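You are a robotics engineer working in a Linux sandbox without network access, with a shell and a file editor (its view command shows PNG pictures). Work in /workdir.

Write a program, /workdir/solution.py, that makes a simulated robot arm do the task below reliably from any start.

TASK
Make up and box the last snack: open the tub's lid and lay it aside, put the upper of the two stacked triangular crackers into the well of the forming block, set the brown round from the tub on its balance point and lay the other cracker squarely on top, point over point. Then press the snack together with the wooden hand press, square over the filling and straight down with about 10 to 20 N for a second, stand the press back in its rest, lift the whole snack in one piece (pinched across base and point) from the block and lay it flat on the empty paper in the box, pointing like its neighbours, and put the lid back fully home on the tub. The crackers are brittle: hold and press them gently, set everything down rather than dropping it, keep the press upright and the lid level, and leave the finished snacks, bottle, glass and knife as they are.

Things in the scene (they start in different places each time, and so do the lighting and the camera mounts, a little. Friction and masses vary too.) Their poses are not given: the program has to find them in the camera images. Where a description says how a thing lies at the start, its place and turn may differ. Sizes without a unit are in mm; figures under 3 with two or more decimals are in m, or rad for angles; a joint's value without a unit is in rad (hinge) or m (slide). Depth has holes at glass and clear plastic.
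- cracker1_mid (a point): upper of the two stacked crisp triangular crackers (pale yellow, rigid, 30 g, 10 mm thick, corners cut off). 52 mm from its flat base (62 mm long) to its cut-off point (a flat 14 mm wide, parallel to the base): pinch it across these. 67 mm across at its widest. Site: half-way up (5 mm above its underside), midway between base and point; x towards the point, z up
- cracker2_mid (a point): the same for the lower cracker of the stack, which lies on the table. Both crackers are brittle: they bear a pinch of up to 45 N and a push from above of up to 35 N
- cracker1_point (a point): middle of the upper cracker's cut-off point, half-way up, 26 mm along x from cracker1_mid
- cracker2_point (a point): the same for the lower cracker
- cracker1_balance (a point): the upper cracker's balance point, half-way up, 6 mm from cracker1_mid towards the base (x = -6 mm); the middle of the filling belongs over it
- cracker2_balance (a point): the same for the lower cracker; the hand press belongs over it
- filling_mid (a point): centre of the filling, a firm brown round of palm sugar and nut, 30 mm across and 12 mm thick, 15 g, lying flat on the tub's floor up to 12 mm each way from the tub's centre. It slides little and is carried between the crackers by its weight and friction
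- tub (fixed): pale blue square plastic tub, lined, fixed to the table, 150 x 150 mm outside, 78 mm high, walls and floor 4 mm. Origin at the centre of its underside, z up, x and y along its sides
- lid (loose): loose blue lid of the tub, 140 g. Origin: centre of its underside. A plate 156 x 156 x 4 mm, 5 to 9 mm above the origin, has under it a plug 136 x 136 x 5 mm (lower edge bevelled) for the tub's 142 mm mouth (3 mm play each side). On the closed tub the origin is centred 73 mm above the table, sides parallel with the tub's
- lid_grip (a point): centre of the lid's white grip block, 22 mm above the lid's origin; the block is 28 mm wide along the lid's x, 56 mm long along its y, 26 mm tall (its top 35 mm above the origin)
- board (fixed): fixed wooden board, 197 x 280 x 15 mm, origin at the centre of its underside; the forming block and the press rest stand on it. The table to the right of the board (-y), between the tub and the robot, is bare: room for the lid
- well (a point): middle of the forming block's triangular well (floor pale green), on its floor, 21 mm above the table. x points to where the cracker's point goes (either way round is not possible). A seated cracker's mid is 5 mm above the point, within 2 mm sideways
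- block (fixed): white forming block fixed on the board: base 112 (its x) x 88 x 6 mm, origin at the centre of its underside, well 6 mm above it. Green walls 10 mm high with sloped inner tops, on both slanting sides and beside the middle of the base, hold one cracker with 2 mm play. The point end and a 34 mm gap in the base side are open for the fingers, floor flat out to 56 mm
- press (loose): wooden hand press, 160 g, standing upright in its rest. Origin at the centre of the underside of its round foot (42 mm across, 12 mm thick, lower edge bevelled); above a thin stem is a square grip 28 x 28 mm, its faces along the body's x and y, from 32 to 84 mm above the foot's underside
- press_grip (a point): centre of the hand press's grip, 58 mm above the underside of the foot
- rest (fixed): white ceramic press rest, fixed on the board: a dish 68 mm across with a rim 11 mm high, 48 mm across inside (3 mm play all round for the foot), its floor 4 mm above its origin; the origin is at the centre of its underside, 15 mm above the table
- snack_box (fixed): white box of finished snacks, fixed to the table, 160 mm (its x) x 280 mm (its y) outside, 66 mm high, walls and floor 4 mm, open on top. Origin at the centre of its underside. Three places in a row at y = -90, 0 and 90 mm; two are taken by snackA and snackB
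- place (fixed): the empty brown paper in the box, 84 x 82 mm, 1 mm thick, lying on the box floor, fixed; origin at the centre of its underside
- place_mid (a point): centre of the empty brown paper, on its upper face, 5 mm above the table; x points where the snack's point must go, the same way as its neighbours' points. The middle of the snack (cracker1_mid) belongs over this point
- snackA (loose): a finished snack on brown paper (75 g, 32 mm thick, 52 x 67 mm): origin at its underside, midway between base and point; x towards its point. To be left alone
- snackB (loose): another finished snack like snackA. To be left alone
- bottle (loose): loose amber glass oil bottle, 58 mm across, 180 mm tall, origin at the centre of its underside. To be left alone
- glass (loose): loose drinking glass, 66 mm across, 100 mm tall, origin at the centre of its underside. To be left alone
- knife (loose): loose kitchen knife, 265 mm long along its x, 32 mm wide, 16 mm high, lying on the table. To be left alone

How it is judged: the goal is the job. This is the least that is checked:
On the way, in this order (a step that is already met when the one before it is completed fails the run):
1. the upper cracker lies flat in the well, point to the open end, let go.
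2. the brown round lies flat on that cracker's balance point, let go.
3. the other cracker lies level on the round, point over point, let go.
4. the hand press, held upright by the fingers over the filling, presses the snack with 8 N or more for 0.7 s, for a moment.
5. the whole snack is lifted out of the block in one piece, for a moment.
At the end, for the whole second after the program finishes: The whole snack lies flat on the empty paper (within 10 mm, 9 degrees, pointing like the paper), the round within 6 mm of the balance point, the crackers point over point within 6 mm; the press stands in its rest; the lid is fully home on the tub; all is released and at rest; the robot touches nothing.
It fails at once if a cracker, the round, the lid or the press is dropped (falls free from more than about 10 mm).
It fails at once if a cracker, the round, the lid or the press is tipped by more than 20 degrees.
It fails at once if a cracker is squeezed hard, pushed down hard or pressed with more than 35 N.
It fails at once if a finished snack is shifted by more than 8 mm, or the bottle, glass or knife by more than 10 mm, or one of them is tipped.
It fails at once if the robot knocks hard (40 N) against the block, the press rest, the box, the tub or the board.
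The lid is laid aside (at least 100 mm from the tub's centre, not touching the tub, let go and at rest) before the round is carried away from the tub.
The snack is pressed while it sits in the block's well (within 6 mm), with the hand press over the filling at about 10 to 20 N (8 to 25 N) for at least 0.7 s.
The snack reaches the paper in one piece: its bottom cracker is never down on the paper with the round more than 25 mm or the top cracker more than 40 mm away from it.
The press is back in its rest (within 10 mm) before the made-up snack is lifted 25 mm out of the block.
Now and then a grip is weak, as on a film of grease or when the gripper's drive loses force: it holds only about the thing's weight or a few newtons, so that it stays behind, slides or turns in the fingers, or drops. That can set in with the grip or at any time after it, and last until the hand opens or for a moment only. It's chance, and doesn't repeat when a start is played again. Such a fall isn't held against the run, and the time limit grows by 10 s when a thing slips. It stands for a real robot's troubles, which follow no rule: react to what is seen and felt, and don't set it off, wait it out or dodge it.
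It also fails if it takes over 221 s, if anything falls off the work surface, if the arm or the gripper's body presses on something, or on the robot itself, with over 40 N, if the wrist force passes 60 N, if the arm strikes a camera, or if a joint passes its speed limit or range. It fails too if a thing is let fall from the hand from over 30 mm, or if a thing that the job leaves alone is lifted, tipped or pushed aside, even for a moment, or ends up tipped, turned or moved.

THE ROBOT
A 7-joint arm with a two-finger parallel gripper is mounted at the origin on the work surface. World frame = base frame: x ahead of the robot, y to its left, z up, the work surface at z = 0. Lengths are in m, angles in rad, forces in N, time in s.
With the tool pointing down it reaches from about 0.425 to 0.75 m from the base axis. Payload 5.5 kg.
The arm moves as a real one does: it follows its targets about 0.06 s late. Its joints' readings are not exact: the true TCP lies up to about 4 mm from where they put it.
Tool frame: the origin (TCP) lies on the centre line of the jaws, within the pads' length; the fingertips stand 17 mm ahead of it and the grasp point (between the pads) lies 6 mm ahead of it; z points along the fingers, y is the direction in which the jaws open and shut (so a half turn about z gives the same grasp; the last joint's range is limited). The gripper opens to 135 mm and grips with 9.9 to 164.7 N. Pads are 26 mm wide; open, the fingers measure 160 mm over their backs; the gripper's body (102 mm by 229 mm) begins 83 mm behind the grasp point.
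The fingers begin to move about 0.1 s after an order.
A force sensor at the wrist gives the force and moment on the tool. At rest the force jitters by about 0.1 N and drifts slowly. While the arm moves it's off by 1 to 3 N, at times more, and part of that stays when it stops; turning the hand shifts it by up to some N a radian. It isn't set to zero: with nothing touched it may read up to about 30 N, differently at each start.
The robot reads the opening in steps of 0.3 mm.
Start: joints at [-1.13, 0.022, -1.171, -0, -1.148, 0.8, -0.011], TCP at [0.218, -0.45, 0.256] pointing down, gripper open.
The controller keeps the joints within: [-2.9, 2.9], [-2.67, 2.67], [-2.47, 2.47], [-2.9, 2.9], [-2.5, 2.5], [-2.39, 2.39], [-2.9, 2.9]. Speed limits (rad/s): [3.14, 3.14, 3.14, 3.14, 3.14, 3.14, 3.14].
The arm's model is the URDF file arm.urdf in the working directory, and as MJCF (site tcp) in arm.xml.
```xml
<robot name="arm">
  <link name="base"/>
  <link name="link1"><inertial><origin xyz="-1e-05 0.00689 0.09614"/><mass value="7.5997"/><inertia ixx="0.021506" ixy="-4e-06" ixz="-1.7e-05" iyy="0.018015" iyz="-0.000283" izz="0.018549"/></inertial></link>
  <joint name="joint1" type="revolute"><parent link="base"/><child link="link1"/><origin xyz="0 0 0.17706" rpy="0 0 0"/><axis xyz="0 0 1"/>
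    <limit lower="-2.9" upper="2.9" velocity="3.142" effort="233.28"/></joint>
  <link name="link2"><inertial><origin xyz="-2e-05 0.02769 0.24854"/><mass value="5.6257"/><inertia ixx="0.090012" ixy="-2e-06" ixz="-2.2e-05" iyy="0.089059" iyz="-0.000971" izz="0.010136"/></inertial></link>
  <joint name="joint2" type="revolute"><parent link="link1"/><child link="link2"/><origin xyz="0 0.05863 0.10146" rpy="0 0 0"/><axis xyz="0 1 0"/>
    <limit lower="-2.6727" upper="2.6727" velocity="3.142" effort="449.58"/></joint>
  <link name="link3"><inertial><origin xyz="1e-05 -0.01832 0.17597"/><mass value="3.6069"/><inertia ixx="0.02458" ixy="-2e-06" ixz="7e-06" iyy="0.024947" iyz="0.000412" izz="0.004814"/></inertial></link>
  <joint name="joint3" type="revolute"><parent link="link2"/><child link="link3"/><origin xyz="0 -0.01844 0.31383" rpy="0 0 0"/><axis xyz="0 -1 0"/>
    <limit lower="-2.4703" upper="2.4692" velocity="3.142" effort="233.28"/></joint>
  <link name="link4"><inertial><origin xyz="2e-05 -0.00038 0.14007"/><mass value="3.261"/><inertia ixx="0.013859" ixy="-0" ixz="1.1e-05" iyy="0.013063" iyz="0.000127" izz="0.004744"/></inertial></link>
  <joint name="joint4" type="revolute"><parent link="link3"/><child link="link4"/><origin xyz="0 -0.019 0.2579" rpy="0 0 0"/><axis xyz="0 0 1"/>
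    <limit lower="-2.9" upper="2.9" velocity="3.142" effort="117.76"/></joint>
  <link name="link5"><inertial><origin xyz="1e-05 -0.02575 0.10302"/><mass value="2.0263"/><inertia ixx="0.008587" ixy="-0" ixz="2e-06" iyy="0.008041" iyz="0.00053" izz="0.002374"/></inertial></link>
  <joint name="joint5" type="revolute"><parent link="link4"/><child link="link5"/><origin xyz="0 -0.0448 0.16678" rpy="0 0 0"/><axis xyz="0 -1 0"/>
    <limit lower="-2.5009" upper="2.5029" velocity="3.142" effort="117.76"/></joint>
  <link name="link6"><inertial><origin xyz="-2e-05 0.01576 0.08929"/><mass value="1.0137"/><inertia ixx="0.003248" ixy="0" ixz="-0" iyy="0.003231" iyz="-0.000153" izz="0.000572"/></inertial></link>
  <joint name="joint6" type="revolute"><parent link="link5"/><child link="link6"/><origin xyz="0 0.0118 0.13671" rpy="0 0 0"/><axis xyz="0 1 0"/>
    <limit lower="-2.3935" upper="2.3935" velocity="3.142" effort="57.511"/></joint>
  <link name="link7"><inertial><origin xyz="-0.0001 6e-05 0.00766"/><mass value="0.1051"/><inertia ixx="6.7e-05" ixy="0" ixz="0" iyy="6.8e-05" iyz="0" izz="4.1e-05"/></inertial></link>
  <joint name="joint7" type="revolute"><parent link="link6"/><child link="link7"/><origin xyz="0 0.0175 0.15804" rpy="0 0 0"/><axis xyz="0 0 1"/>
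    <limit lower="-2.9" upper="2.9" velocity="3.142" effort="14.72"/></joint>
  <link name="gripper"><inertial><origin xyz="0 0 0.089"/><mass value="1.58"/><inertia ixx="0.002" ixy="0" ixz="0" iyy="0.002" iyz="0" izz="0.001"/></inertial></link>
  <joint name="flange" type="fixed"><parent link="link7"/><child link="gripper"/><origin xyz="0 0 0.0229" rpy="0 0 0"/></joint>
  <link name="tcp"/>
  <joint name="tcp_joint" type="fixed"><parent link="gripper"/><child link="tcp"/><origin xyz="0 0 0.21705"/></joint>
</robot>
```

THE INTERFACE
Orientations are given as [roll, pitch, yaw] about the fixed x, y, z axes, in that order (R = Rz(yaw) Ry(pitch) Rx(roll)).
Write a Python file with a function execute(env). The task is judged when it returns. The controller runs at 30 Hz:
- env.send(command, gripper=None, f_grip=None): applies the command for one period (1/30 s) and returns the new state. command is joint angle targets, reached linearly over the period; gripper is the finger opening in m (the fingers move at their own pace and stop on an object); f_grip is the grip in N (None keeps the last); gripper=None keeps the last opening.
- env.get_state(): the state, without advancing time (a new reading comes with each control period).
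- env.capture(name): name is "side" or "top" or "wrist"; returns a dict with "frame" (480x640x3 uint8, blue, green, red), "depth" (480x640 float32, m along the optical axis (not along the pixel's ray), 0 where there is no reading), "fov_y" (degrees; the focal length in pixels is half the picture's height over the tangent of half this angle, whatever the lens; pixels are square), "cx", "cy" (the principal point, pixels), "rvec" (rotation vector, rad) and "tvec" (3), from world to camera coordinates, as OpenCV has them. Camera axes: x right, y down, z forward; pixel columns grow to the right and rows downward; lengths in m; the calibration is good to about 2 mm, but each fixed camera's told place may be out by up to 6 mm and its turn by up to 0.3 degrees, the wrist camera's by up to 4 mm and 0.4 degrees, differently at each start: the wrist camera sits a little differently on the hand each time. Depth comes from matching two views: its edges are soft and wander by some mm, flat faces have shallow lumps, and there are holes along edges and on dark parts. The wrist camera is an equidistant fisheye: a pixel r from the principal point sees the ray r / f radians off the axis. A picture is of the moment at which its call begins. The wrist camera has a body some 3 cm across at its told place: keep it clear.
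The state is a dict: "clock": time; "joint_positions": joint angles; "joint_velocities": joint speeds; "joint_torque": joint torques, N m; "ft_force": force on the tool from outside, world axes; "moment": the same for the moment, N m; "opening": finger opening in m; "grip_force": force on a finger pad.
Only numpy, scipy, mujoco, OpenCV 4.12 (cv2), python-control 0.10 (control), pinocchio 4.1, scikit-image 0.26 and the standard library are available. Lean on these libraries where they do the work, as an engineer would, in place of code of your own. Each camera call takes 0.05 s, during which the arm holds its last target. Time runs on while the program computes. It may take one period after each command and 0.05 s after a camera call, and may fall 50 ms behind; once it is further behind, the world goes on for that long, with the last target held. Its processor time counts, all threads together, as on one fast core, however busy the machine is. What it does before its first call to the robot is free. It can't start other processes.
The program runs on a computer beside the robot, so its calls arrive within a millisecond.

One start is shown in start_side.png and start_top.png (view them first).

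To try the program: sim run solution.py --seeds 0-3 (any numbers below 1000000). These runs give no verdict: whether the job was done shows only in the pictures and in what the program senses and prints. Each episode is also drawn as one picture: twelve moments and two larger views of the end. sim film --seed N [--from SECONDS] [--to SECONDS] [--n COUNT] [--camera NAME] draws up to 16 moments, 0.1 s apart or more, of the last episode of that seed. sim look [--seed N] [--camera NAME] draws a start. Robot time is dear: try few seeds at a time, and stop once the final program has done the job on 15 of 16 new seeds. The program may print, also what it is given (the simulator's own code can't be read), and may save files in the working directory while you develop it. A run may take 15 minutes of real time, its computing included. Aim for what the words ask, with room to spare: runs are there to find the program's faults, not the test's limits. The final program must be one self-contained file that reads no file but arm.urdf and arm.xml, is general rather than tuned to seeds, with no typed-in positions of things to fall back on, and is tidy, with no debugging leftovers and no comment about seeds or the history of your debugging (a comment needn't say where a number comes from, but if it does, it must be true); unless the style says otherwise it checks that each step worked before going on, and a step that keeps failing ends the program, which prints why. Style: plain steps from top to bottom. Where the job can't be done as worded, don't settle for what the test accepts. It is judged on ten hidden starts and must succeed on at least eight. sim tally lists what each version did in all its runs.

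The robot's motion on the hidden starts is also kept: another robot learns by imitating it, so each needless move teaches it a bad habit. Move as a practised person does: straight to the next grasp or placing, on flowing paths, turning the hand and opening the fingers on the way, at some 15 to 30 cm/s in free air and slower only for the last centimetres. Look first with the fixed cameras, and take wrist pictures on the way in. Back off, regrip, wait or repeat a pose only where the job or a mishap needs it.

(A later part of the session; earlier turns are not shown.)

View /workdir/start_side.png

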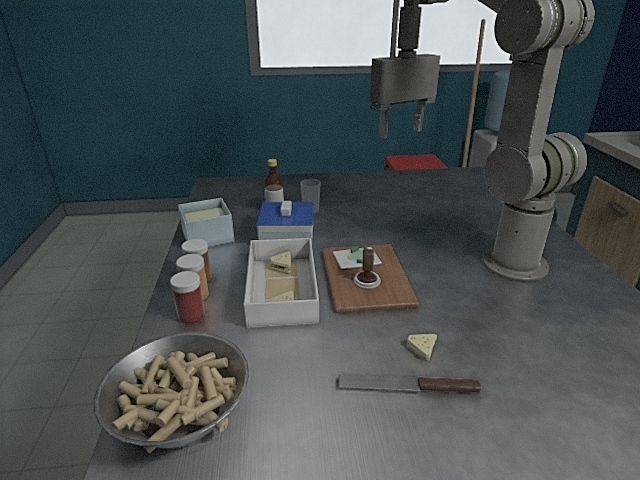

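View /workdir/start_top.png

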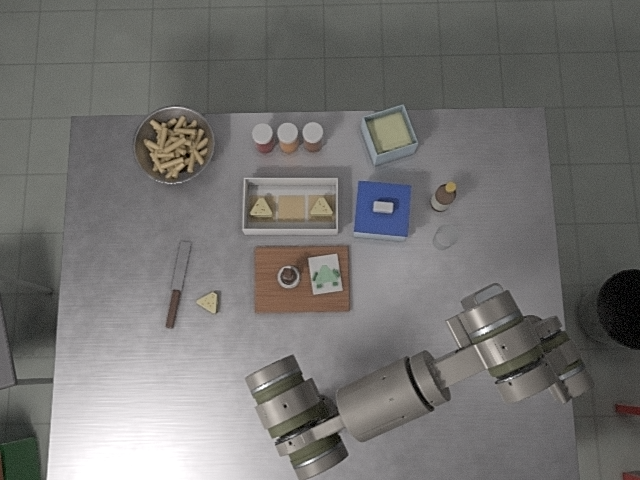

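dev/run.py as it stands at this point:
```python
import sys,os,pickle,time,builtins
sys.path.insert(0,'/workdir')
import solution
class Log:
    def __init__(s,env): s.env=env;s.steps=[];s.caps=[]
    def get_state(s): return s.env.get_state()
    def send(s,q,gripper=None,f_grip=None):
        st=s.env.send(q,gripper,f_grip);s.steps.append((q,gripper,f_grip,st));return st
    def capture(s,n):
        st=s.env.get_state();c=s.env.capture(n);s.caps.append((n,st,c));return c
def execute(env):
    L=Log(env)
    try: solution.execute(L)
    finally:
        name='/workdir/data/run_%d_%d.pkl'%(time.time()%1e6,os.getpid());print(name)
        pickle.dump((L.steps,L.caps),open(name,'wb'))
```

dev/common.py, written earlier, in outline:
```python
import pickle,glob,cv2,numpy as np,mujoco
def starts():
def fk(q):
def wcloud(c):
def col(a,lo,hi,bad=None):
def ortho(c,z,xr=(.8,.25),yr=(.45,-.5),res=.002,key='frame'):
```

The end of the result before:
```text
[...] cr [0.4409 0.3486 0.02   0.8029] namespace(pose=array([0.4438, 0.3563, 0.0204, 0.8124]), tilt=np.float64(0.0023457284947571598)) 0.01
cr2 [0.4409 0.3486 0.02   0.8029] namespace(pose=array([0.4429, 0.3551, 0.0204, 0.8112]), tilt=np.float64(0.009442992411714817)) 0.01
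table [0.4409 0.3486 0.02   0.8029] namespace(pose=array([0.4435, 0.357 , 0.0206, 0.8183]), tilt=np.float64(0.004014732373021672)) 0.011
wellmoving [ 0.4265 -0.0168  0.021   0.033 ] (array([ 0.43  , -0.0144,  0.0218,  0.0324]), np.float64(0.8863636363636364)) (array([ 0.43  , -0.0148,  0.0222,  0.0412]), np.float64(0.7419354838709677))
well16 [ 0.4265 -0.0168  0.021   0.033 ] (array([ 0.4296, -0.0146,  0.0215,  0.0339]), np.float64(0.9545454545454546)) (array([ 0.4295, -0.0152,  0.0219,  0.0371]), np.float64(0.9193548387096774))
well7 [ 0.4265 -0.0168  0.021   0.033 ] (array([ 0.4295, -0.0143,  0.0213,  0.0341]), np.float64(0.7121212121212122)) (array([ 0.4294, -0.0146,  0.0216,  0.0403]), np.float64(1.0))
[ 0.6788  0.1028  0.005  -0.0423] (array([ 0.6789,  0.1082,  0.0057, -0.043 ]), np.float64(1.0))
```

```bash
cd /workdir; sim run dev/run.py --seeds 0-1
```

```text
seed 0: ran (50.93 s, 0.47 s of it while the program computed)
  peaks (forces smoothed over 0.04 s; joint_speed as a share of its limit): {'wrist_N': 14.86, 'joint_speed': 0.44}
  printed:
      3.6 s  DBG pick lid guess [ 0.5347 -0.3252  0.082   0.0525] seen [ 0.5305 -0.3285  0.0818  0.065 ] tilt 0.008 err [-0.0006  0.0004  0.     -0.0002] w 0.0278
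      6.6 s  DBG bring lid inhand change [-0.0016  0.0235  0.0002  0.0073] tilt 0.009 goal change [0. 0. 0. 0.] err [ 0.0002 -0.0003 -0.0001 -0.0004]
      6.9 s  DBG placed lid [ 0.0002 -0.0001 -0.     -0.0005] tilt 0.009
     11.0 s  DBG pick cracker guess [ 0.4198  0.3262  0.02   -0.5061] seen [ 0.4228  0.3307  0.02   -0.4821] tilt 0.001 err [ 0.0002  0.0002  0.0002 -0.0003] w 0.0517
    DBG block share 0.5833333333333334
     14.0 s  DBG bring cracker inhand change [ 0.0006  0.0003 -0.0028  0.0141] tilt 0.028 goal change [ 0.0027 -0.0018 -0.0002  0.0136] err [ 0.0002  0.      0.0004 -0.0001]
     14.2 s  DBG placed cracker [-0.0002 -0.0001  0.0003 -0.0161] tilt 0.001
     17.2 s  DBG pick round guess [ 0.5305 -0.3285  0.016   0.065 ] seen [ 0.5344 -0.3291  0.0162  0.065 ] tilt 0.012 err [ 0.     -0.0002  0.0001 -0.    ] w 0.0294
     20.5 s  DBG bring round inhand change [0.0005 0.0003 0.0001 0.    ] tilt 0.027 goal change [0. 0. 0. 0.] err [ 0.0004  0.0002 -0.001   0.    ]
     20.7 s  DBG placed round [0.0001 0.0002 0.     0.    ] tilt 0.013
     23.9 s  DBG pick cracker guess [ 0.4228  0.3307  0.01   -0.4821] seen [ 0.4218  0.3312  0.01   -0.4681] tilt 0.001 err [-0.      0.      0.0002 -0.0002] w 0.0517
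     27.0 s  DBG bring cracker inhand change [ 0.0006  0.0002 -0.0034  0.0083] tilt 0.026 goal change [0. 0. 0. 0.] err [ 0.0001  0.     -0.      0.0001]
     27.2 s  DBG placed cracker [-0.0003  0.0004 -0.0001 -0.0098] tilt 0.002
     30.0 s  DBG pick press guess [0.4485 0.0809 0.103  0.    ] seen [ 0.4496  0.0827  0.103  -0.4931] tilt 0.024 err [ 0.0003  0.0001  0.0001 -0.    ] w 0.0278
     32.0 s  DBG bring press inhand change [ 0.0004  0.0008  0.0001 -0.0114] tilt 0.029 goal change [0. 0. 0. 0.] err [ 0.0004 -0.0002 -0.     -0.0001]
     35.3 s  DBG bring press inhand change [ 0.0004 -0.0003 -0.0001  0.0836] tilt 0.030 goal change [0. 0. 0. 0.] err [ 0.0003 -0.0001 -0.0001  0.0001]
     35.5 s  DBG placed press [-0.0001 -0.0006  0.0001  0.0284] tilt 0.022
     38.0 s  DBG pick snack guess [ 0.4226 -0.0367  0.053  -0.2122] seen [ 0.4226 -0.0371  0.053  -0.2169] tilt 0.001 err [ 0.0005 -0.0002  0.0005  0.0004] w 0.0517
    DBG paper share 0.2818181818181818
     41.1 s  DBG bring snack inhand change [ 0.0005  0.0002  0.     -0.008 ] tilt 0.003 goal change [-0.002  -0.     -0.     -0.0061] err [-0.0002 -0.0002  0.0002  0.    ]
     41.3 s  DBG placed snack [-0.0005 -0.0004  0.0002  0.0087] tilt 0.004
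     45.5 s  DBG pick lid guess [ 0.3362 -0.2621  0.009   0.052 ] seen [ 0.3378 -0.2862  0.0088  0.0447] tilt 0.009 err [ 0.0003 -0.      0.     -0.    ] w 0.0278
     48.5 s  DBG bring lid inhand change [ 0.      0.0053 -0.0005 -0.0003] tilt 0.013 goal change [0. 0. 0. 0.] err [0.0008 0.0014 0.0005 0.0016]
     48.8 s  DBG placed lid [ 0.0008 -0.0014 -0.      0.    ] tilt 0.008
    /workdir/data/run_222922_9224.pkl
seed 1: ran (35.24 s, 0.49 s of it while the program computed)
  peaks (forces smoothed over 0.04 s; joint_speed as a share of its limit): {'wrist_N': 18.39, 'joint_speed': 0.42}
  printed:
      3.6 s  DBG pick lid guess [ 0.5457 -0.3436  0.082   0.1908] seen [ 0.5519 -0.3581  0.0819  0.1945] tilt 0.009 err [ 0.0001 -0.      0.0002 -0.0002] w 0.0278
      6.1 s  DBG bring lid inhand change [-0.0039  0.0235  0.0005  0.004 ] tilt 0.015 goal change [0. 0. 0. 0.] err [ 0.0003 -0.0003  0.0004 -0.0001]
      6.3 s  DBG placed lid [ 0.0036 -0.0196 -0.0001 -0.003 ] tilt 0.009
     10.7 s  DBG pick cracker guess [ 0.4833  0.2252  0.02   -0.4625] seen [ 0.4883  0.2273  0.0199 -0.4274] tilt 0.004 err [ 0.0001  0.0001  0.0002 -0.0002] w 0.0517
    DBG block share 0.5378787878787878
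     13.2 s  DBG bring cracker inhand change [0.001  0.0006 0.0003 0.013 ] tilt 0.006 goal change [ 0.0033  0.0018 -0.0001  0.0018] err [ 0.0003  0.0001 -0.0015 -0.    ]
     13.4 s  DBG placed cracker [-0.0001  0.0007  0.0002 -0.0118] tilt 0.006
     17.1 s  DBG pick round guess [ 0.5519 -0.3581  0.016   0.1945] seen [ 0.5621 -0.3497  0.0159  0.1945] tilt 0.027 err [ 0.0001 -0.      0.0001  0.0001] w 0.0294
     20.7 s  DBG bring round inhand change [0.0007 0.0008 0.0004 0.    ] tilt 0.013 goal change [0. 0. 0. 0.] err [0.0003 0.0006 0.     0.0001]
     21.0 s  DBG placed round [-0.0001  0.0005  0.0001  0.    ] tilt 0.003
     23.3 s  DBG pick cracker guess [ 0.4883  0.2273  0.0099 -0.4274] seen [ 0.4897  0.2274  0.01   -0.3895] tilt 0.007 err [ 0.0002  0.0001  0.0002 -0.0002] w 0.0517
     25.5 s  DBG bring cracker inhand change [0.0012 0.0002 0.0001 0.0051] tilt 0.010 goal change [0. 0. 0. 0.] err [ 0.      0.     -0.0001  0.0002]
     25.7 s  DBG placed cracker [-0.0005 -0.     -0.0001  0.0033] tilt 0.006
     28.5 s  DBG pick press guess [ 0.4295 -0.0707  0.103   0.    ] seen [ 0.4275 -0.071   0.103   0.    ] tilt 0.018 err [ 0.0004 -0.      0.     -0.    ] w 0.0278
     30.9 s  DBG bring press inhand change [ 0.0013  0.0012  0.0002 -0.0684] tilt 0.036 goal change [0. 0. 0. 0.] err [ 0.0006  0.0001 -0.     -0.0005]
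    Stopped: the force did not build up.
    /workdir/data/run_222899_9223.pkl
seed 0 drawn, picture: /workdir/pics/film_23_0.png
seed 1 drawn, picture: /workdir/pics/film_23_1.png
2 run
```

```bash
cd /workdir; cat > dev/tr.py <<'E'
import sys
from common import *
steps,caps=pickle.load(open(sys.argv[1],'rb'))
for r in sys.argv[2:]:
  a,b,*k=map(float,r.split(':'));k=int(k[0]) if k else 1
  for q,g,f,s in [x for x in steps if a<=x[3]['clock']<=b][::k]:
    p,R=fk(s['joint_positions']);pc,Rc=fk(q)
    print('%.2f'%s['clock'],((p+.017*R[:,2])*1e3).round(1),((p+.017*R[:,2]-pc-.017*Rc[:,2])*1e3).round(2),s['ft_force'].round(1),g and round(g,3),round(s['opening'],4),round(s['grip_force'],1))
  print()
E
python dev/tr.py data/run_222922_9224.pkl 10.5:11.3 11.3:13.3:4 13.3:14.3; python dev/tr.py data/run_222899_9223.pkl 10.7:13:6 30.5:32 32:34:5
```

View /workdir/pics/film_23_0.png

```text
10.53 [423.9 331.3  17.3] [1.1  0.54 2.85] [ 5.7  2.1 -8.3] 0.066 0.0661 0.0
10.56 [423.7 331.2  15.9] [0.9  0.44 2.26] [ 6.   2.4 -8.4] 0.066 0.0661 0.0
10.59 [423.6 331.1  14.8] [0.74 0.37 1.76] [ 6.   2.6 -8.2] 0.066 0.0661 0.0
10.62 [423.4 331.1  13.9] [0.62 0.32 1.33] [ 6.2  2.1 -8.2] 0.066 0.0661 0.0
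10.66 [423.3 331.   13.3] [0.53 0.29 0.97] [ 6.5  1.8 -8.1] 0.066 0.0661 0.0
10.69 [423.3 331.   12.9] [0.45 0.26 0.69] [ 6.3  2.4 -7.9] 0.037 0.0661 0.0
10.72 [423.2 331.   12.7] [0.37 0.24 0.48] [ 5.9  2.2 -8.1] 0.037 0.0661 0.0
10.76 [423.1 331.   12.6] [0.32 0.23 0.36] [ 5.6  2.2 -7.9] 0.037 0.0661 0.0
10.79 [423.1 330.9  12.5] [0.28 0.21 0.3 ] [ 5.5  2.3 -8. ] 0.037 0.0638 0.0
10.82 [423.  330.9  12.5] [0.24 0.19 0.28] [ 5.8  2.2 -8. ] 0.037 0.0592 0.0
10.86 [423.  330.9  12.5] [0.21 0.18 0.26] [ 5.8  2.5 -7.9] 0.037 0.0536 0.0
10.89 [423.  330.9  12.5] [0.19 0.18 0.25] [ 5.8  2.5 -7.1] 0.037 0.0517 16.0
10.93 [423.  330.9  12.5] [0.19 0.18 0.25] [ 5.9  2.6 -7.3] 0.037 0.0517 16.0
10.96 [423.  330.9  12.5] [0.19 0.18 0.24] [ 6.   2.5 -7. ] 0.037 0.0517 16.0
10.99 [423.  330.9  12.5] [0.18 0.18 0.11] [ 5.9  2.8 -7. ] 0.037 0.0517 16.0
11.03 [423.  330.9  12.5] [ 0.18  0.18 -0.31] [ 5.9  2.7 -6.8] 0.037 0.0517 16.0
11.06 [423.  330.9  12.5] [ 0.18  0.18 -1.15] [ 6.1  2.3 -6.9] 0.037 0.0517 16.0
11.09 [423.  330.9  12.5] [ 0.19  0.18 -2.54] [ 6.   2.8 -6.8] 0.037 0.0517 16.0
11.12 [423.  330.9  12.5] [ 0.16  0.16 -4.63] [ 7.4  3.7 -6.8] 0.037 0.0517 16.0
11.16 [422.3 330.4  12.6] [-0.51 -0.34 -7.3 ] [  5.4   3.3 -10.5] 0.037 0.0517 16.0
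11.19 [421.3 329.6  13.5] [-1.54 -1.13 -9.83] [  4.9   3.  -10.7] 0.037 0.0517 16.0
11.22 [420.4 328.9  15.5] [ -2.45  -1.64 -12.02] [ 5.7  2.7 -9.9] 0.037 0.0517 16.0
11.26 [419.7 328.4  18.3] [ -3.15  -1.61 -13.79] [  5.7   2.  -10.6] 0.037 0.0517 16.0
11.29 [419.1 328.   22.3] [ -3.66  -0.86 -14.72] [ 5.2  1.9 -9.8] 0.037 0.0517 16.0

11.32 [418.6 327.6  27. ] [ -4.15   0.68 -15.  ] [ 4.7  2.2 -9.2] 0.037 0.0517 16.0
11.46 [415.3 316.8  46.8] [ -7.41   7.15 -13.43] [ 6.5  3.5 -9.5] 0.037 0.0517 16.0
11.59 [416.1 293.3  65.9] [ -6.35  12.4  -10.02] [ 4.5  3.9 -7.8] 0.037 0.0517 16.0
11.72 [418.3 264.4  83.7] [-3.95 14.18 -7.36] [ 6.   1.4 -6.6] 0.037 0.0517 16.0
11.86 [418.4 233.9  99.2] [-3.69 14.3  -7.13] [ 3.9  1.4 -7.8] 0.037 0.0517 16.0
11.99 [418.4 203.1 113.9] [-3.51 14.76 -5.7 ] [ 5.8  3.2 -8.4] 0.037 0.0517 16.0
12.12 [418.4 171.1 123.8] [-3.32 15.74 -2.41] [ 6.6  2.4 -8.1] 0.037 0.0517 16.0
12.26 [418.3 137.3 126.8] [-3.15 16.42 -0.42] [ 5.3  5.5 -8.4] 0.037 0.0517 16.0
12.39 [418.2 102.7 126.8] [-3.02 16.61 -0.36] [ 4.   4.6 -9.9] 0.037 0.052 2.2
12.53 [418.1  68.2 126.9] [-2.87 16.73 -0.17] [ 4.7  5.6 -8.4] 0.037 0.0517 16.0
12.66 [416.4  34.5 124.3] [-4.36 15.47  3.18] [ 5.8  2.1 -6.6] 0.037 0.0517 16.0
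12.79 [414.6   5.4 110.7] [-6.   13.37  8.4 ] [ 3.7  3.7 -7.6] 0.037 0.0517 16.0
12.93 [414.7 -16.9  87.8] [-5.8   9.87  8.05] [ 5.4  1.4 -9.6] 0.037 0.0517 16.0
13.11 [415.7 -30.6  66.9] [-4.75  3.78  1.91] [ 5.8  4.4 -8.7] 0.037 0.0517 16.0
13.24 [418.5 -33.4  57.8] [-2.48  2.08  4.95] [ 5.   3.7 -8.9] 0.037 0.0517 16.0

13.31 [419.8 -34.3  51.8] [-1.73  1.67  5.54] [ 5.3  3.5 -9. ] 0.037 0.0517 16.0
13.34 [420.4 -34.8  49. ] [-1.32  1.47  5.75] [ 5.6  3.5 -8.6] 0.037 0.0517 16.0
13.38 [421.2 -35.2  46.2] [-0.86  1.26  5.92] [ 5.2  4.4 -9.3] 0.037 0.0517 16.0
13.41 [421.9 -35.7  43.7] [-0.35  1.02  6.01] [ 5.6  3.9 -8.9] 0.037 0.0517 16.0
13.44 [422.5 -36.1  41.5] [0.17 0.79 5.98] [ 4.5  4.4 -8.3] 0.037 0.0517 16.0
13.47 [423.1 -36.4  39.4] [0.65 0.56 5.79] [ 4.9  3.8 -7.8] 0.037 0.0517 16.0
13.51 [423.4 -36.6  37.3] [0.92 0.36 5.24] [ 5.2  4.2 -8.8] 0.037 0.0517 16.0
13.54 [423.5 -36.8  35.5] [0.99 0.21 4.55] [ 5.1  4.3 -9.1] 0.037 0.0517 16.0
13.57 [423.5 -36.9  33.8] [0.91 0.12 3.86] [ 5.3  3.2 -9.2] 0.037 0.0517 16.0
13.61 [423.3 -37.   32.4] [0.77 0.07 3.28] [ 5.1  3.7 -9.1] 0.037 0.0517 16.0
13.64 [423.2 -37.   31.3] [0.62 0.04 2.76] [ 4.7  3.2 -9.3] 0.037 0.0517 16.0
13.68 [423.1 -37.   30.3] [0.5  0.02 2.29] [ 5.3  3.7 -8.5] 0.037 0.0517 16.0
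13.71 [423.  -37.   29.5] [0.41 0.01 1.87] [ 4.9  3.4 -8.7] 0.037 0.0517 16.0
13.74 [422.9 -37.   28.9] [0.35 0.   1.52] [ 5.1  3.6 -8.5] 0.037 0.0517 16.0
13.78 [422.9 -37.   28.4] [0.3  0.   1.25] [ 5.2  3.5 -8.2] 0.037 0.0517 16.0
13.81 [422.8 -37.   27.9] [ 0.26 -0.01  1.04] [ 4.8  3.4 -8.3] 0.037 0.0517 16.0
13.84 [422.8 -37.   27.6] [ 0.21 -0.    0.9 ] [ 4.9  3.4 -8.4] 0.037 0.0517 16.0
13.88 [422.7 -37.   27.3] [0.17 0.   0.8 ] [ 4.8  3.9 -8.2] 0.037 0.0517 16.0
13.91 [422.7 -37.   27. ] [0.15 0.   0.73] [ 4.9  3.6 -8. ] 0.037 0.0517 16.0
13.94 [422.7 -37.   26.8] [0.14 0.01 0.66] [ 4.6  3.9 -7.7] 0.037 0.0517 16.0
13.97 [422.7 -37.   26.6] [0.16 0.01 0.65] [ 4.2  4.5 -5.6] 0.037 0.0517 16.0
14.01 [422.7 -37.   26.4] [ 0.19  0.02 -0.12] [ 3.4  5.4 -4. ] 0.037 0.0517 16.0
14.04 [422.8 -37.   26.4] [ 0.21  0.01 -0.11] [ 4.2  4.7 -4.5] 0.066 0.0517 16.0
14.07 [422.8 -37.   26.4] [ 0.21  0.   -0.11] [ 4.3  4.5 -4.5] 0.066 0.0517 16.0
14.11 [422.8 -37.   26.4] [ 0.21  0.   -0.11] [ 4.1  4.6 -4.4] 0.066 0.0517 16.0
14.14 [422.7 -37.   26.4] [ 0.19 -0.   -0.13] [ 4.4  4.  -8.5] 0.066 0.054 0.0
14.18 [422.7 -37.   26.4] [ 0.2   0.   -0.13] [ 4.6  4.  -8. ] 0.066 0.0585 0.0
14.21 [422.8 -37.   26.4] [ 0.22 -0.   -0.12] [ 5.2  3.7 -7.6] 0.066 0.0621 0.0
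14.29 [422.7 -37.   26.4] [ 0.2   0.   -0.26] [ 4.8  4.  -8.3] 0.066 0.0654 0.0

10.71 [488.5 227.4  12.3] [0.12 0.09 0.23] [-1.6 -5.2 -1. ] 0.037 0.0517 16.0
10.91 [487.7 227.   12.4] [-0.65 -0.26 -7.13] [-1.  -4.5 -3.5] 0.037 0.052 9.1
11.11 [483.5 225.1  31.2] [ -3.01   1.6  -13.64] [-1.1 -5.  -1.4] 0.037 0.052 9.0
11.31 [472.7 206.1  55. ] [ 1.28 13.   -3.7 ] [-1.  -1.3  0.2] 0.037 0.052 9.0
11.51 [451.8 162.7  61.9] [ 2.83 14.79 -1.79] [-0.2 -6.8 -4.1] 0.037 0.052 9.0
11.71 [429.7 117.5  67.1] [ 2.77 14.13 -1.36] [-0.7 -7.4 -2.8] 0.037 0.052 9.0
11.91 [413.2  84.3  68.3] [-1.18  6.28  2.17] [-0.5 -5.8 -0.3] 0.037 0.052 9.0
12.16 [410.8  77.6  54. ] [-3.51  0.91  5.6 ] [ 0.4 -4.7 -2.9] 0.037 0.052 9.0
12.36 [415.8  77.9  36.7] [0.21 0.55 5.93] [ 0.4 -5.1 -2.6] 0.037 0.052 9.0
12.56 [416.   77.6  27.2] [0.28 0.18 2.12] [ 0.4 -5.1 -2.2] 0.037 0.052 9.0
12.76 [415.8  77.5  24.3] [0.12 0.04 0.77] [-0.5 -5.  -1.7] 0.037 0.052 9.0
12.96 [415.7  77.5  22.9] [0.07 0.03 0.52] [ 0.  -4.9 -0.8] 0.037 0.052 9.0

30.51 [409.7  76.8 103.2] [ 0.35 -0.1   0.63] [-0.1 -5.2 -3.6] 0.013 0.0278 59.9
30.54 [409.7  76.8 102.7] [ 0.39 -0.09  0.51] [-0.3 -5.3 -3.5] 0.013 0.0278 59.9
30.57 [409.7  76.8 102.4] [ 0.41 -0.09  0.41] [ 0.1 -5.3 -3.5] 0.013 0.0278 59.9
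30.61 [409.7  76.8 102.2] [ 0.42 -0.08  0.37] [-0.3 -4.9 -2.9] 0.013 0.0278 59.9
30.64 [409.7  76.8 102. ] [ 0.44 -0.08  0.37] [-0.5 -5.2 -3.1] 0.013 0.0278 59.9
30.68 [409.7  76.8 101.8] [ 0.45 -0.08  0.38] [-0.3 -5.1 -3.3] 0.013 0.0278 59.9
30.71 [409.8  76.8 101.6] [ 0.45 -0.08  0.39] [-0.7 -5.1 -3. ] 0.013 0.0278 59.9
30.74 [409.8  76.8 101.4] [ 0.46 -0.08  0.39] [-0.7 -5.  -3.3] 0.013 0.0278 59.9
30.77 [409.8  76.8 101.2] [ 0.46 -0.08  0.39] [-1.  -5.  -3.2] 0.013 0.0278 59.9
30.81 [409.8  76.8 101. ] [ 0.46 -0.06  0.39] [-0.5 -6.5 -2.2] 0.013 0.0278 59.8
30.84 [409.9  76.9 100.9] [0.56 0.03 0.5 ] [-0.6 -6.9  1.6] 0.013 0.0278 59.9
30.88 [409.9  77.  100.9] [ 0.63  0.1  -0.01] [-1.9 -7.5  2.6] 0.013 0.0278 59.9
30.91 [409.9  77.  100.9] [0.62 0.13 0.07] [-1.5 -8.   2.1] 0.013 0.0278 59.9
30.94 [409.9  77.  100.9] [0.62 0.14 0.15] [-1.7 -8.   1.7] 0.013 0.0278 59.9
30.98 [409.9  77.  100.9] [0.62 0.16 0.23] [-1.5 -8.2  1.8] 0.013 0.0278 59.9
31.01 [409.9  77.  100.9] [0.62 0.16 0.31] [-1.6 -8.2  2. ] 0.013 0.0278 59.9
31.04 [409.9  77.  100.9] [0.62 0.12 0.39] [-1.9 -7.5  1.8] 0.013 0.0278 59.9
31.07 [410.   76.8 100.9] [ 0.65 -0.03  0.48] [-1.9 -5.9  1.6] 0.013 0.0278 59.9
31.11 [410.   76.8 100.9] [ 0.65 -0.08  0.55] [-2.3 -5.3  1.6] 0.013 0.0278 59.9
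31.14 [409.9  76.8 100.9] [ 0.65 -0.08  0.63] [-2.4 -5.3  2.6] 0.013 0.0278 59.9
31.18 [409.9  76.8 100.9] [ 0.6  -0.08  0.64] [-2.4 -4.9  9.3] 0.013 0.0278 59.9
31.21 [409.9  76.8 100.9] [ 0.61 -0.08  0.66] [-2.4 -4.9  9.4] 0.013 0.0278 59.9
31.24 [409.9  76.8 100.8] [ 0.6  -0.08  0.68] [-2.6 -5.2  9.5] 0.013 0.0278 59.9
31.27 [409.9  76.8 100.8] [ 0.6  -0.08  0.69] [-2.5 -5.5  9.5] 0.013 0.0278 59.9
31.31 [409.9  76.8 100.8] [ 0.6  -0.08  0.71] [-2.5 -5.2  9.5] 0.013 0.0278 59.9
31.34 [409.9  76.8 100.8] [ 0.62 -0.08  0.73] [-3.4 -5.2  9.7] 0.013 0.0278 59.9
31.38 [410.   76.8 100.9] [ 0.69 -0.06  0.76] [-4.4 -5.4  9.5] 0.013 0.0278 59.9
31.41 [410.   76.8 100.9] [ 0.69 -0.07  0.77] [-4.2 -5.5  9.4] 0.013 0.0278 59.9
31.44 [410.   76.8 100.9] [ 0.69 -0.07  0.79] [-4.3 -5.4  9.4] 0.013 0.0278 59.9
31.48 [410.   76.8 100.9] [ 0.69 -0.06  0.82] [-4.4 -5.3  9.4] 0.013 0.0278 59.9
31.51 [410.   76.8 100.9] [ 0.69 -0.06  0.83] [-4.6 -5.3  9.5] 0.013 0.0278 59.9
31.54 [410.   76.8 100.9] [ 0.69 -0.06  0.85] [-4.3 -5.3  9.4] 0.013 0.0278 59.9
31.57 [410.   76.8 100.9] [ 0.7  -0.07  0.87] [-4.4 -5.5  9.2] 0.013 0.0278 59.9
31.61 [410.   76.8 100.9] [ 0.69 -0.06  0.89] [-4.6 -5.5  9.6] 0.013 0.0278 59.9
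31.64 [410.   76.8 100.9] [ 0.69 -0.06  0.91] [-4.4 -5.2  9.4] 0.013 0.0278 59.9
31.68 [410.   76.8 100.9] [ 0.69 -0.06  0.93] [-4.4 -5.2  9.3] 0.013 0.0278 59.9
31.71 [410.   76.8 100.9] [ 0.69 -0.06  0.94] [-4.3 -5.2  9.2] 0.013 0.0278 59.9
31.74 [410.   76.8 100.8] [ 0.66 -0.07  0.91] [-4.6 -5.4 16.3] 0.013 0.0278 59.9
31.77 [410.   76.8 100.8] [ 0.66 -0.07  0.88] [-4.5 -5.1 16. ] 0.013 0.0278 59.9
31.81 [410.   76.8 100.8] [ 0.66 -0.07  0.85] [-4.6 -5.1 15.7] 0.013 0.0278 59.9
31.84 [410.   76.8 100.8] [ 0.66 -0.07  0.82] [-4.7 -5.3 16.1] 0.013 0.0278 59.9
31.88 [410.   76.8 100.8] [ 0.65 -0.07  0.77] [-4.8 -5.1 16. ] 0.013 0.0278 59.9
31.91 [410.   76.8 100.8] [ 0.66 -0.07  0.75] [-4.6 -4.9 16. ] 0.013 0.0278 59.9
31.94 [410.   76.8 100.8] [ 0.66 -0.07  0.71] [-4.6 -5.2 15.9] 0.013 0.0278 59.9
31.98 [410.   76.8 100.8] [ 0.66 -0.07  0.68] [-4.7 -5.  16.1] 0.013 0.0278 59.9

32.01 [410.   76.8 100.8] [ 0.66 -0.07  0.64] [-4.7 -5.3 16. ] 0.013 0.0278 59.9
32.17 [410.   76.8 100.8] [ 0.66 -0.07  0.47] [-4.7 -5.1 15.9] 0.013 0.0278 59.9
32.34 [410.   76.8 100.8] [ 0.66 -0.07  0.3 ] [-4.6 -5.1 15.9] 0.013 0.0278 59.9
32.51 [410.   76.8 100.8] [ 0.66 -0.06  0.13] [-4.7 -5.2 16.3] 0.013 0.0278 59.9
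32.67 [410.   76.8 100.8] [ 0.66 -0.07 -0.04] [-4.9 -5.1 15.8] 0.013 0.0278 59.9
32.84 [410.   76.8 100.8] [ 0.65 -0.07 -0.22] [-4.9 -5.2 16. ] 0.013 0.0278 59.9
33.01 [410.   76.8 100.8] [ 0.66 -0.07 -0.39] [-4.7 -5.1 15.9] 0.013 0.0278 59.9
33.17 [410.   76.8 100.8] [ 0.65 -0.07 -0.56] [-4.7 -5.3 16.1] 0.013 0.0278 59.9
33.34 [410.   76.8 100.8] [ 0.66 -0.07 -0.73] [-4.8 -5.1 16.2] 0.013 0.0278 59.9
33.51 [410.   76.8 100.8] [ 0.66 -0.07 -0.9 ] [-4.7 -5.2 16. ] 0.013 0.0278 59.9
33.67 [410.   76.8 100.8] [ 0.66 -0.07 -1.08] [-4.7 -5.1 16. ] 0.013 0.0278 59.9
33.84 [410.   76.8 100.8] [ 0.66 -0.06 -1.24] [-4.9 -5.  15.9] 0.013 0.0278 59.9
```

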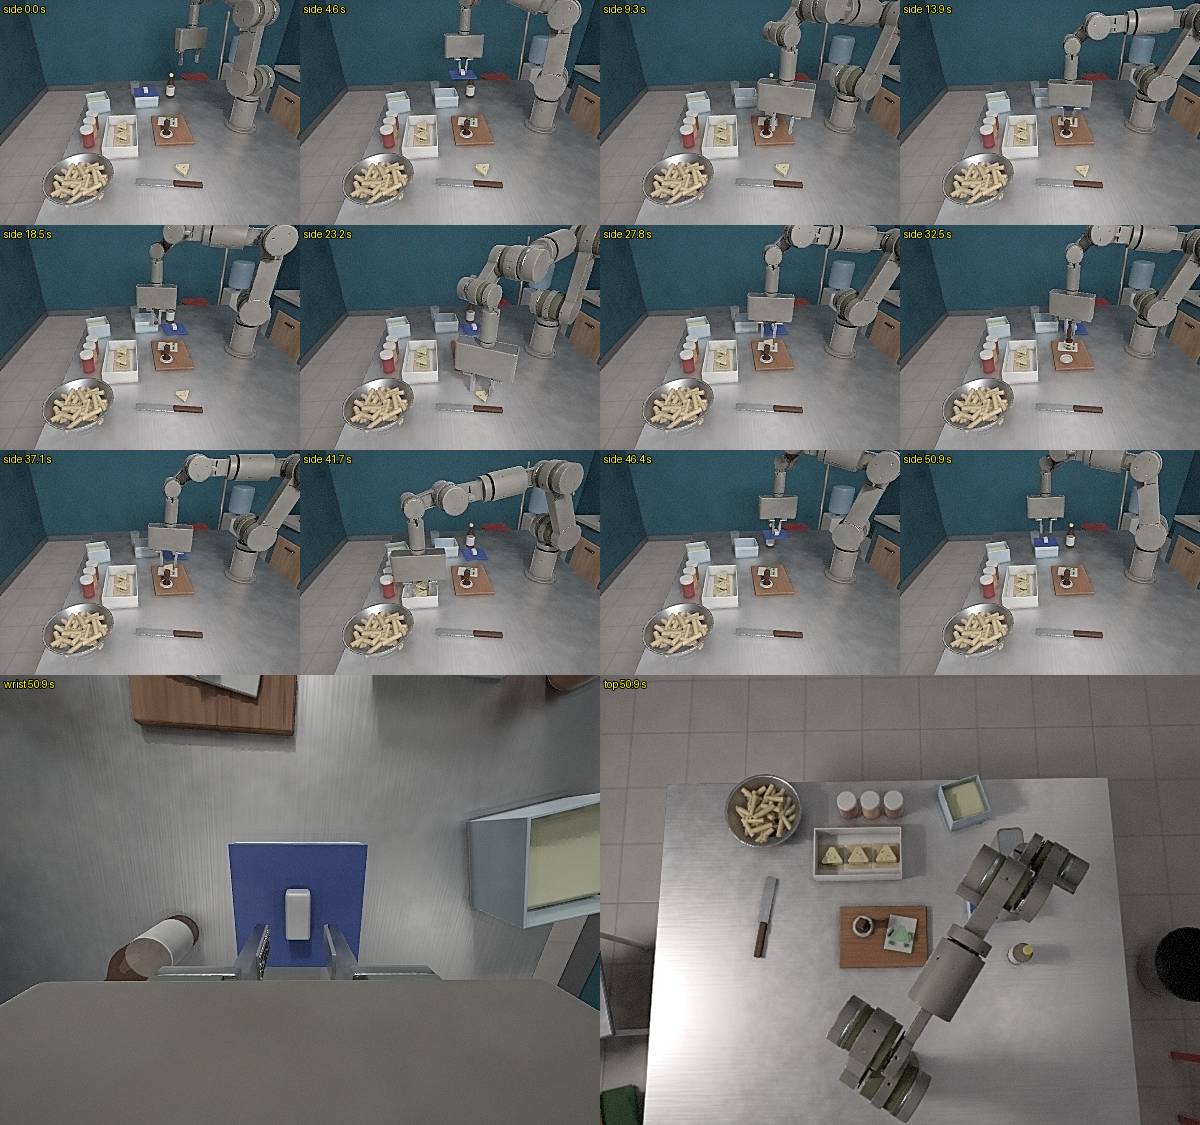

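```bash
cd /workdir; cat > dev/idf.py <<'E'
from common import *
from scipy.signal import lfilter
from scipy.optimize import least_squares
runs=[pickle.load(open(f,'rb'))[0] for f in glob.glob('data/run_*')]
def prep(steps):
    t=np.array([s[3]['clock'] for s in steps]);qc=np.array([s[0] for s in steps]);qm=np.array([s[3]['joint_positions'] for s in steps])
    tt=[];qq=[]
    for i in range(len(t)):
        if i and t[i]-t[i-1]>.04: tt.append(t[i]-1/30);qq.append(qc[i-1])
        tt.append(t[i]);qq.append(qc[i])
    g=np.arange(t[0],t[-1],1/120);qq=np.array(qq)
    return t,qm,g,np.array([np.interp(g,tt,qq[:,j]) for j in range(7)]).T
P=[prep(r) for r in runs]
def lp(x,tau):
    a=np.exp(-1/120/abs(tau));return lfilter([1-a],[1,-a],x-x[0])+x[0]
for j in(0,1,2,4,5,6):
    def res(x,full=1):
        out=[]
        for t,qm,g,qc in P:
            d,tf,A,B,ti,t2=x
            r=lp(np.interp(g-d,g,qc[:,j]),tf);v=np.gradient(r,g)
            s=np.zeros(len(r))
            u=np.diff(r,prepend=r[0])
            z=0
            for i in range(len(r)): z=min(1,max(-1,z+u[i]/5e-4));s[i]=z
            f=lp(A*s+B*v,t2);m=r-full*(f-lp(f,ti))
            out.append((np.interp(t,g,m)-qm[:,j])[15:]*1e3)
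        return np.concatenate(out)
    f=least_squares(res,[.03,.03,.005,.01,.17,.03],x_scale=[.01,.01,.002,.01,.05,.01],max_nfev=20)
    print(j+1,f.x,'rms',res(f.x).std().round(2),'without',res(f.x,0).std().round(2))
E
python dev/idf.py; cat > dev/weak.py <<'E'
import sys
from common import *
for fn in sys.argv[1:]:
    steps,caps=pickle.load(open(fn,'rb'));print(fn);run=[];had=False
    for q,g,f,s in steps:
        if f and g is not None and g<s['opening']-.005 and s['grip_force']>.9*f: had=True
        if g is None or g>s['opening']-.003: had=False
        if had and s['grip_force']<.85*f: run.append((round(s['clock'],2),round(s['grip_force'],1),round(s['opening']*1e3,1)))
        elif run: print('  ',len(run),run[:7]);run=[]
E
python dev/weak.py data/run_*
```

```text
1 [ 0.0225  0.0444  0.0035 -0.0056  0.6752  0.133 ] rms 1.66 without 2.28
2 [ 0.016   0.0529  0.0044 -0.0073  1.112   0.148 ] rms 2.27 without 3.25
3 [ 0.0315  0.0368  0.0042 -0.0075  0.371   0.1341] rms 1.89 without 2.48
5 [ 0.0433  0.0199  0.0024 -0.0018  0.4993  0.0631] rms 1.31 without 1.91
6 [ 0.0083  0.0611  0.0088 -0.0168  0.6104  0.2223] rms 3.07 without 4.5
7 [ 0.0316  0.0307  0.0023 -0.004   0.7695  0.0465] rms 1.02 without 1.59
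data/run_222899_9223.pkl
   70 [(10.84, 10.3, 52.0), (10.88, 9.3, 52.0), (10.91, 9.1, 52.0), (10.94, 9.0, 52.0), (10.97, 9.0, 52.0), (11.01, 9.0, 52.0), (11.04, 9.0, 52.0)]
data/run_222922_9224.pkl
   4 [(12.29, 11.9, 52.0), (12.32, 3.9, 52.0), (12.36, 2.4, 52.0), (12.39, 2.2, 52.0)]
   5 [(24.89, 5.0, 52.0), (24.93, 3.0, 52.0), (24.96, 2.7, 52.0), (24.99, 2.6, 52.0), (25.02, 2.6, 52.0)]
```

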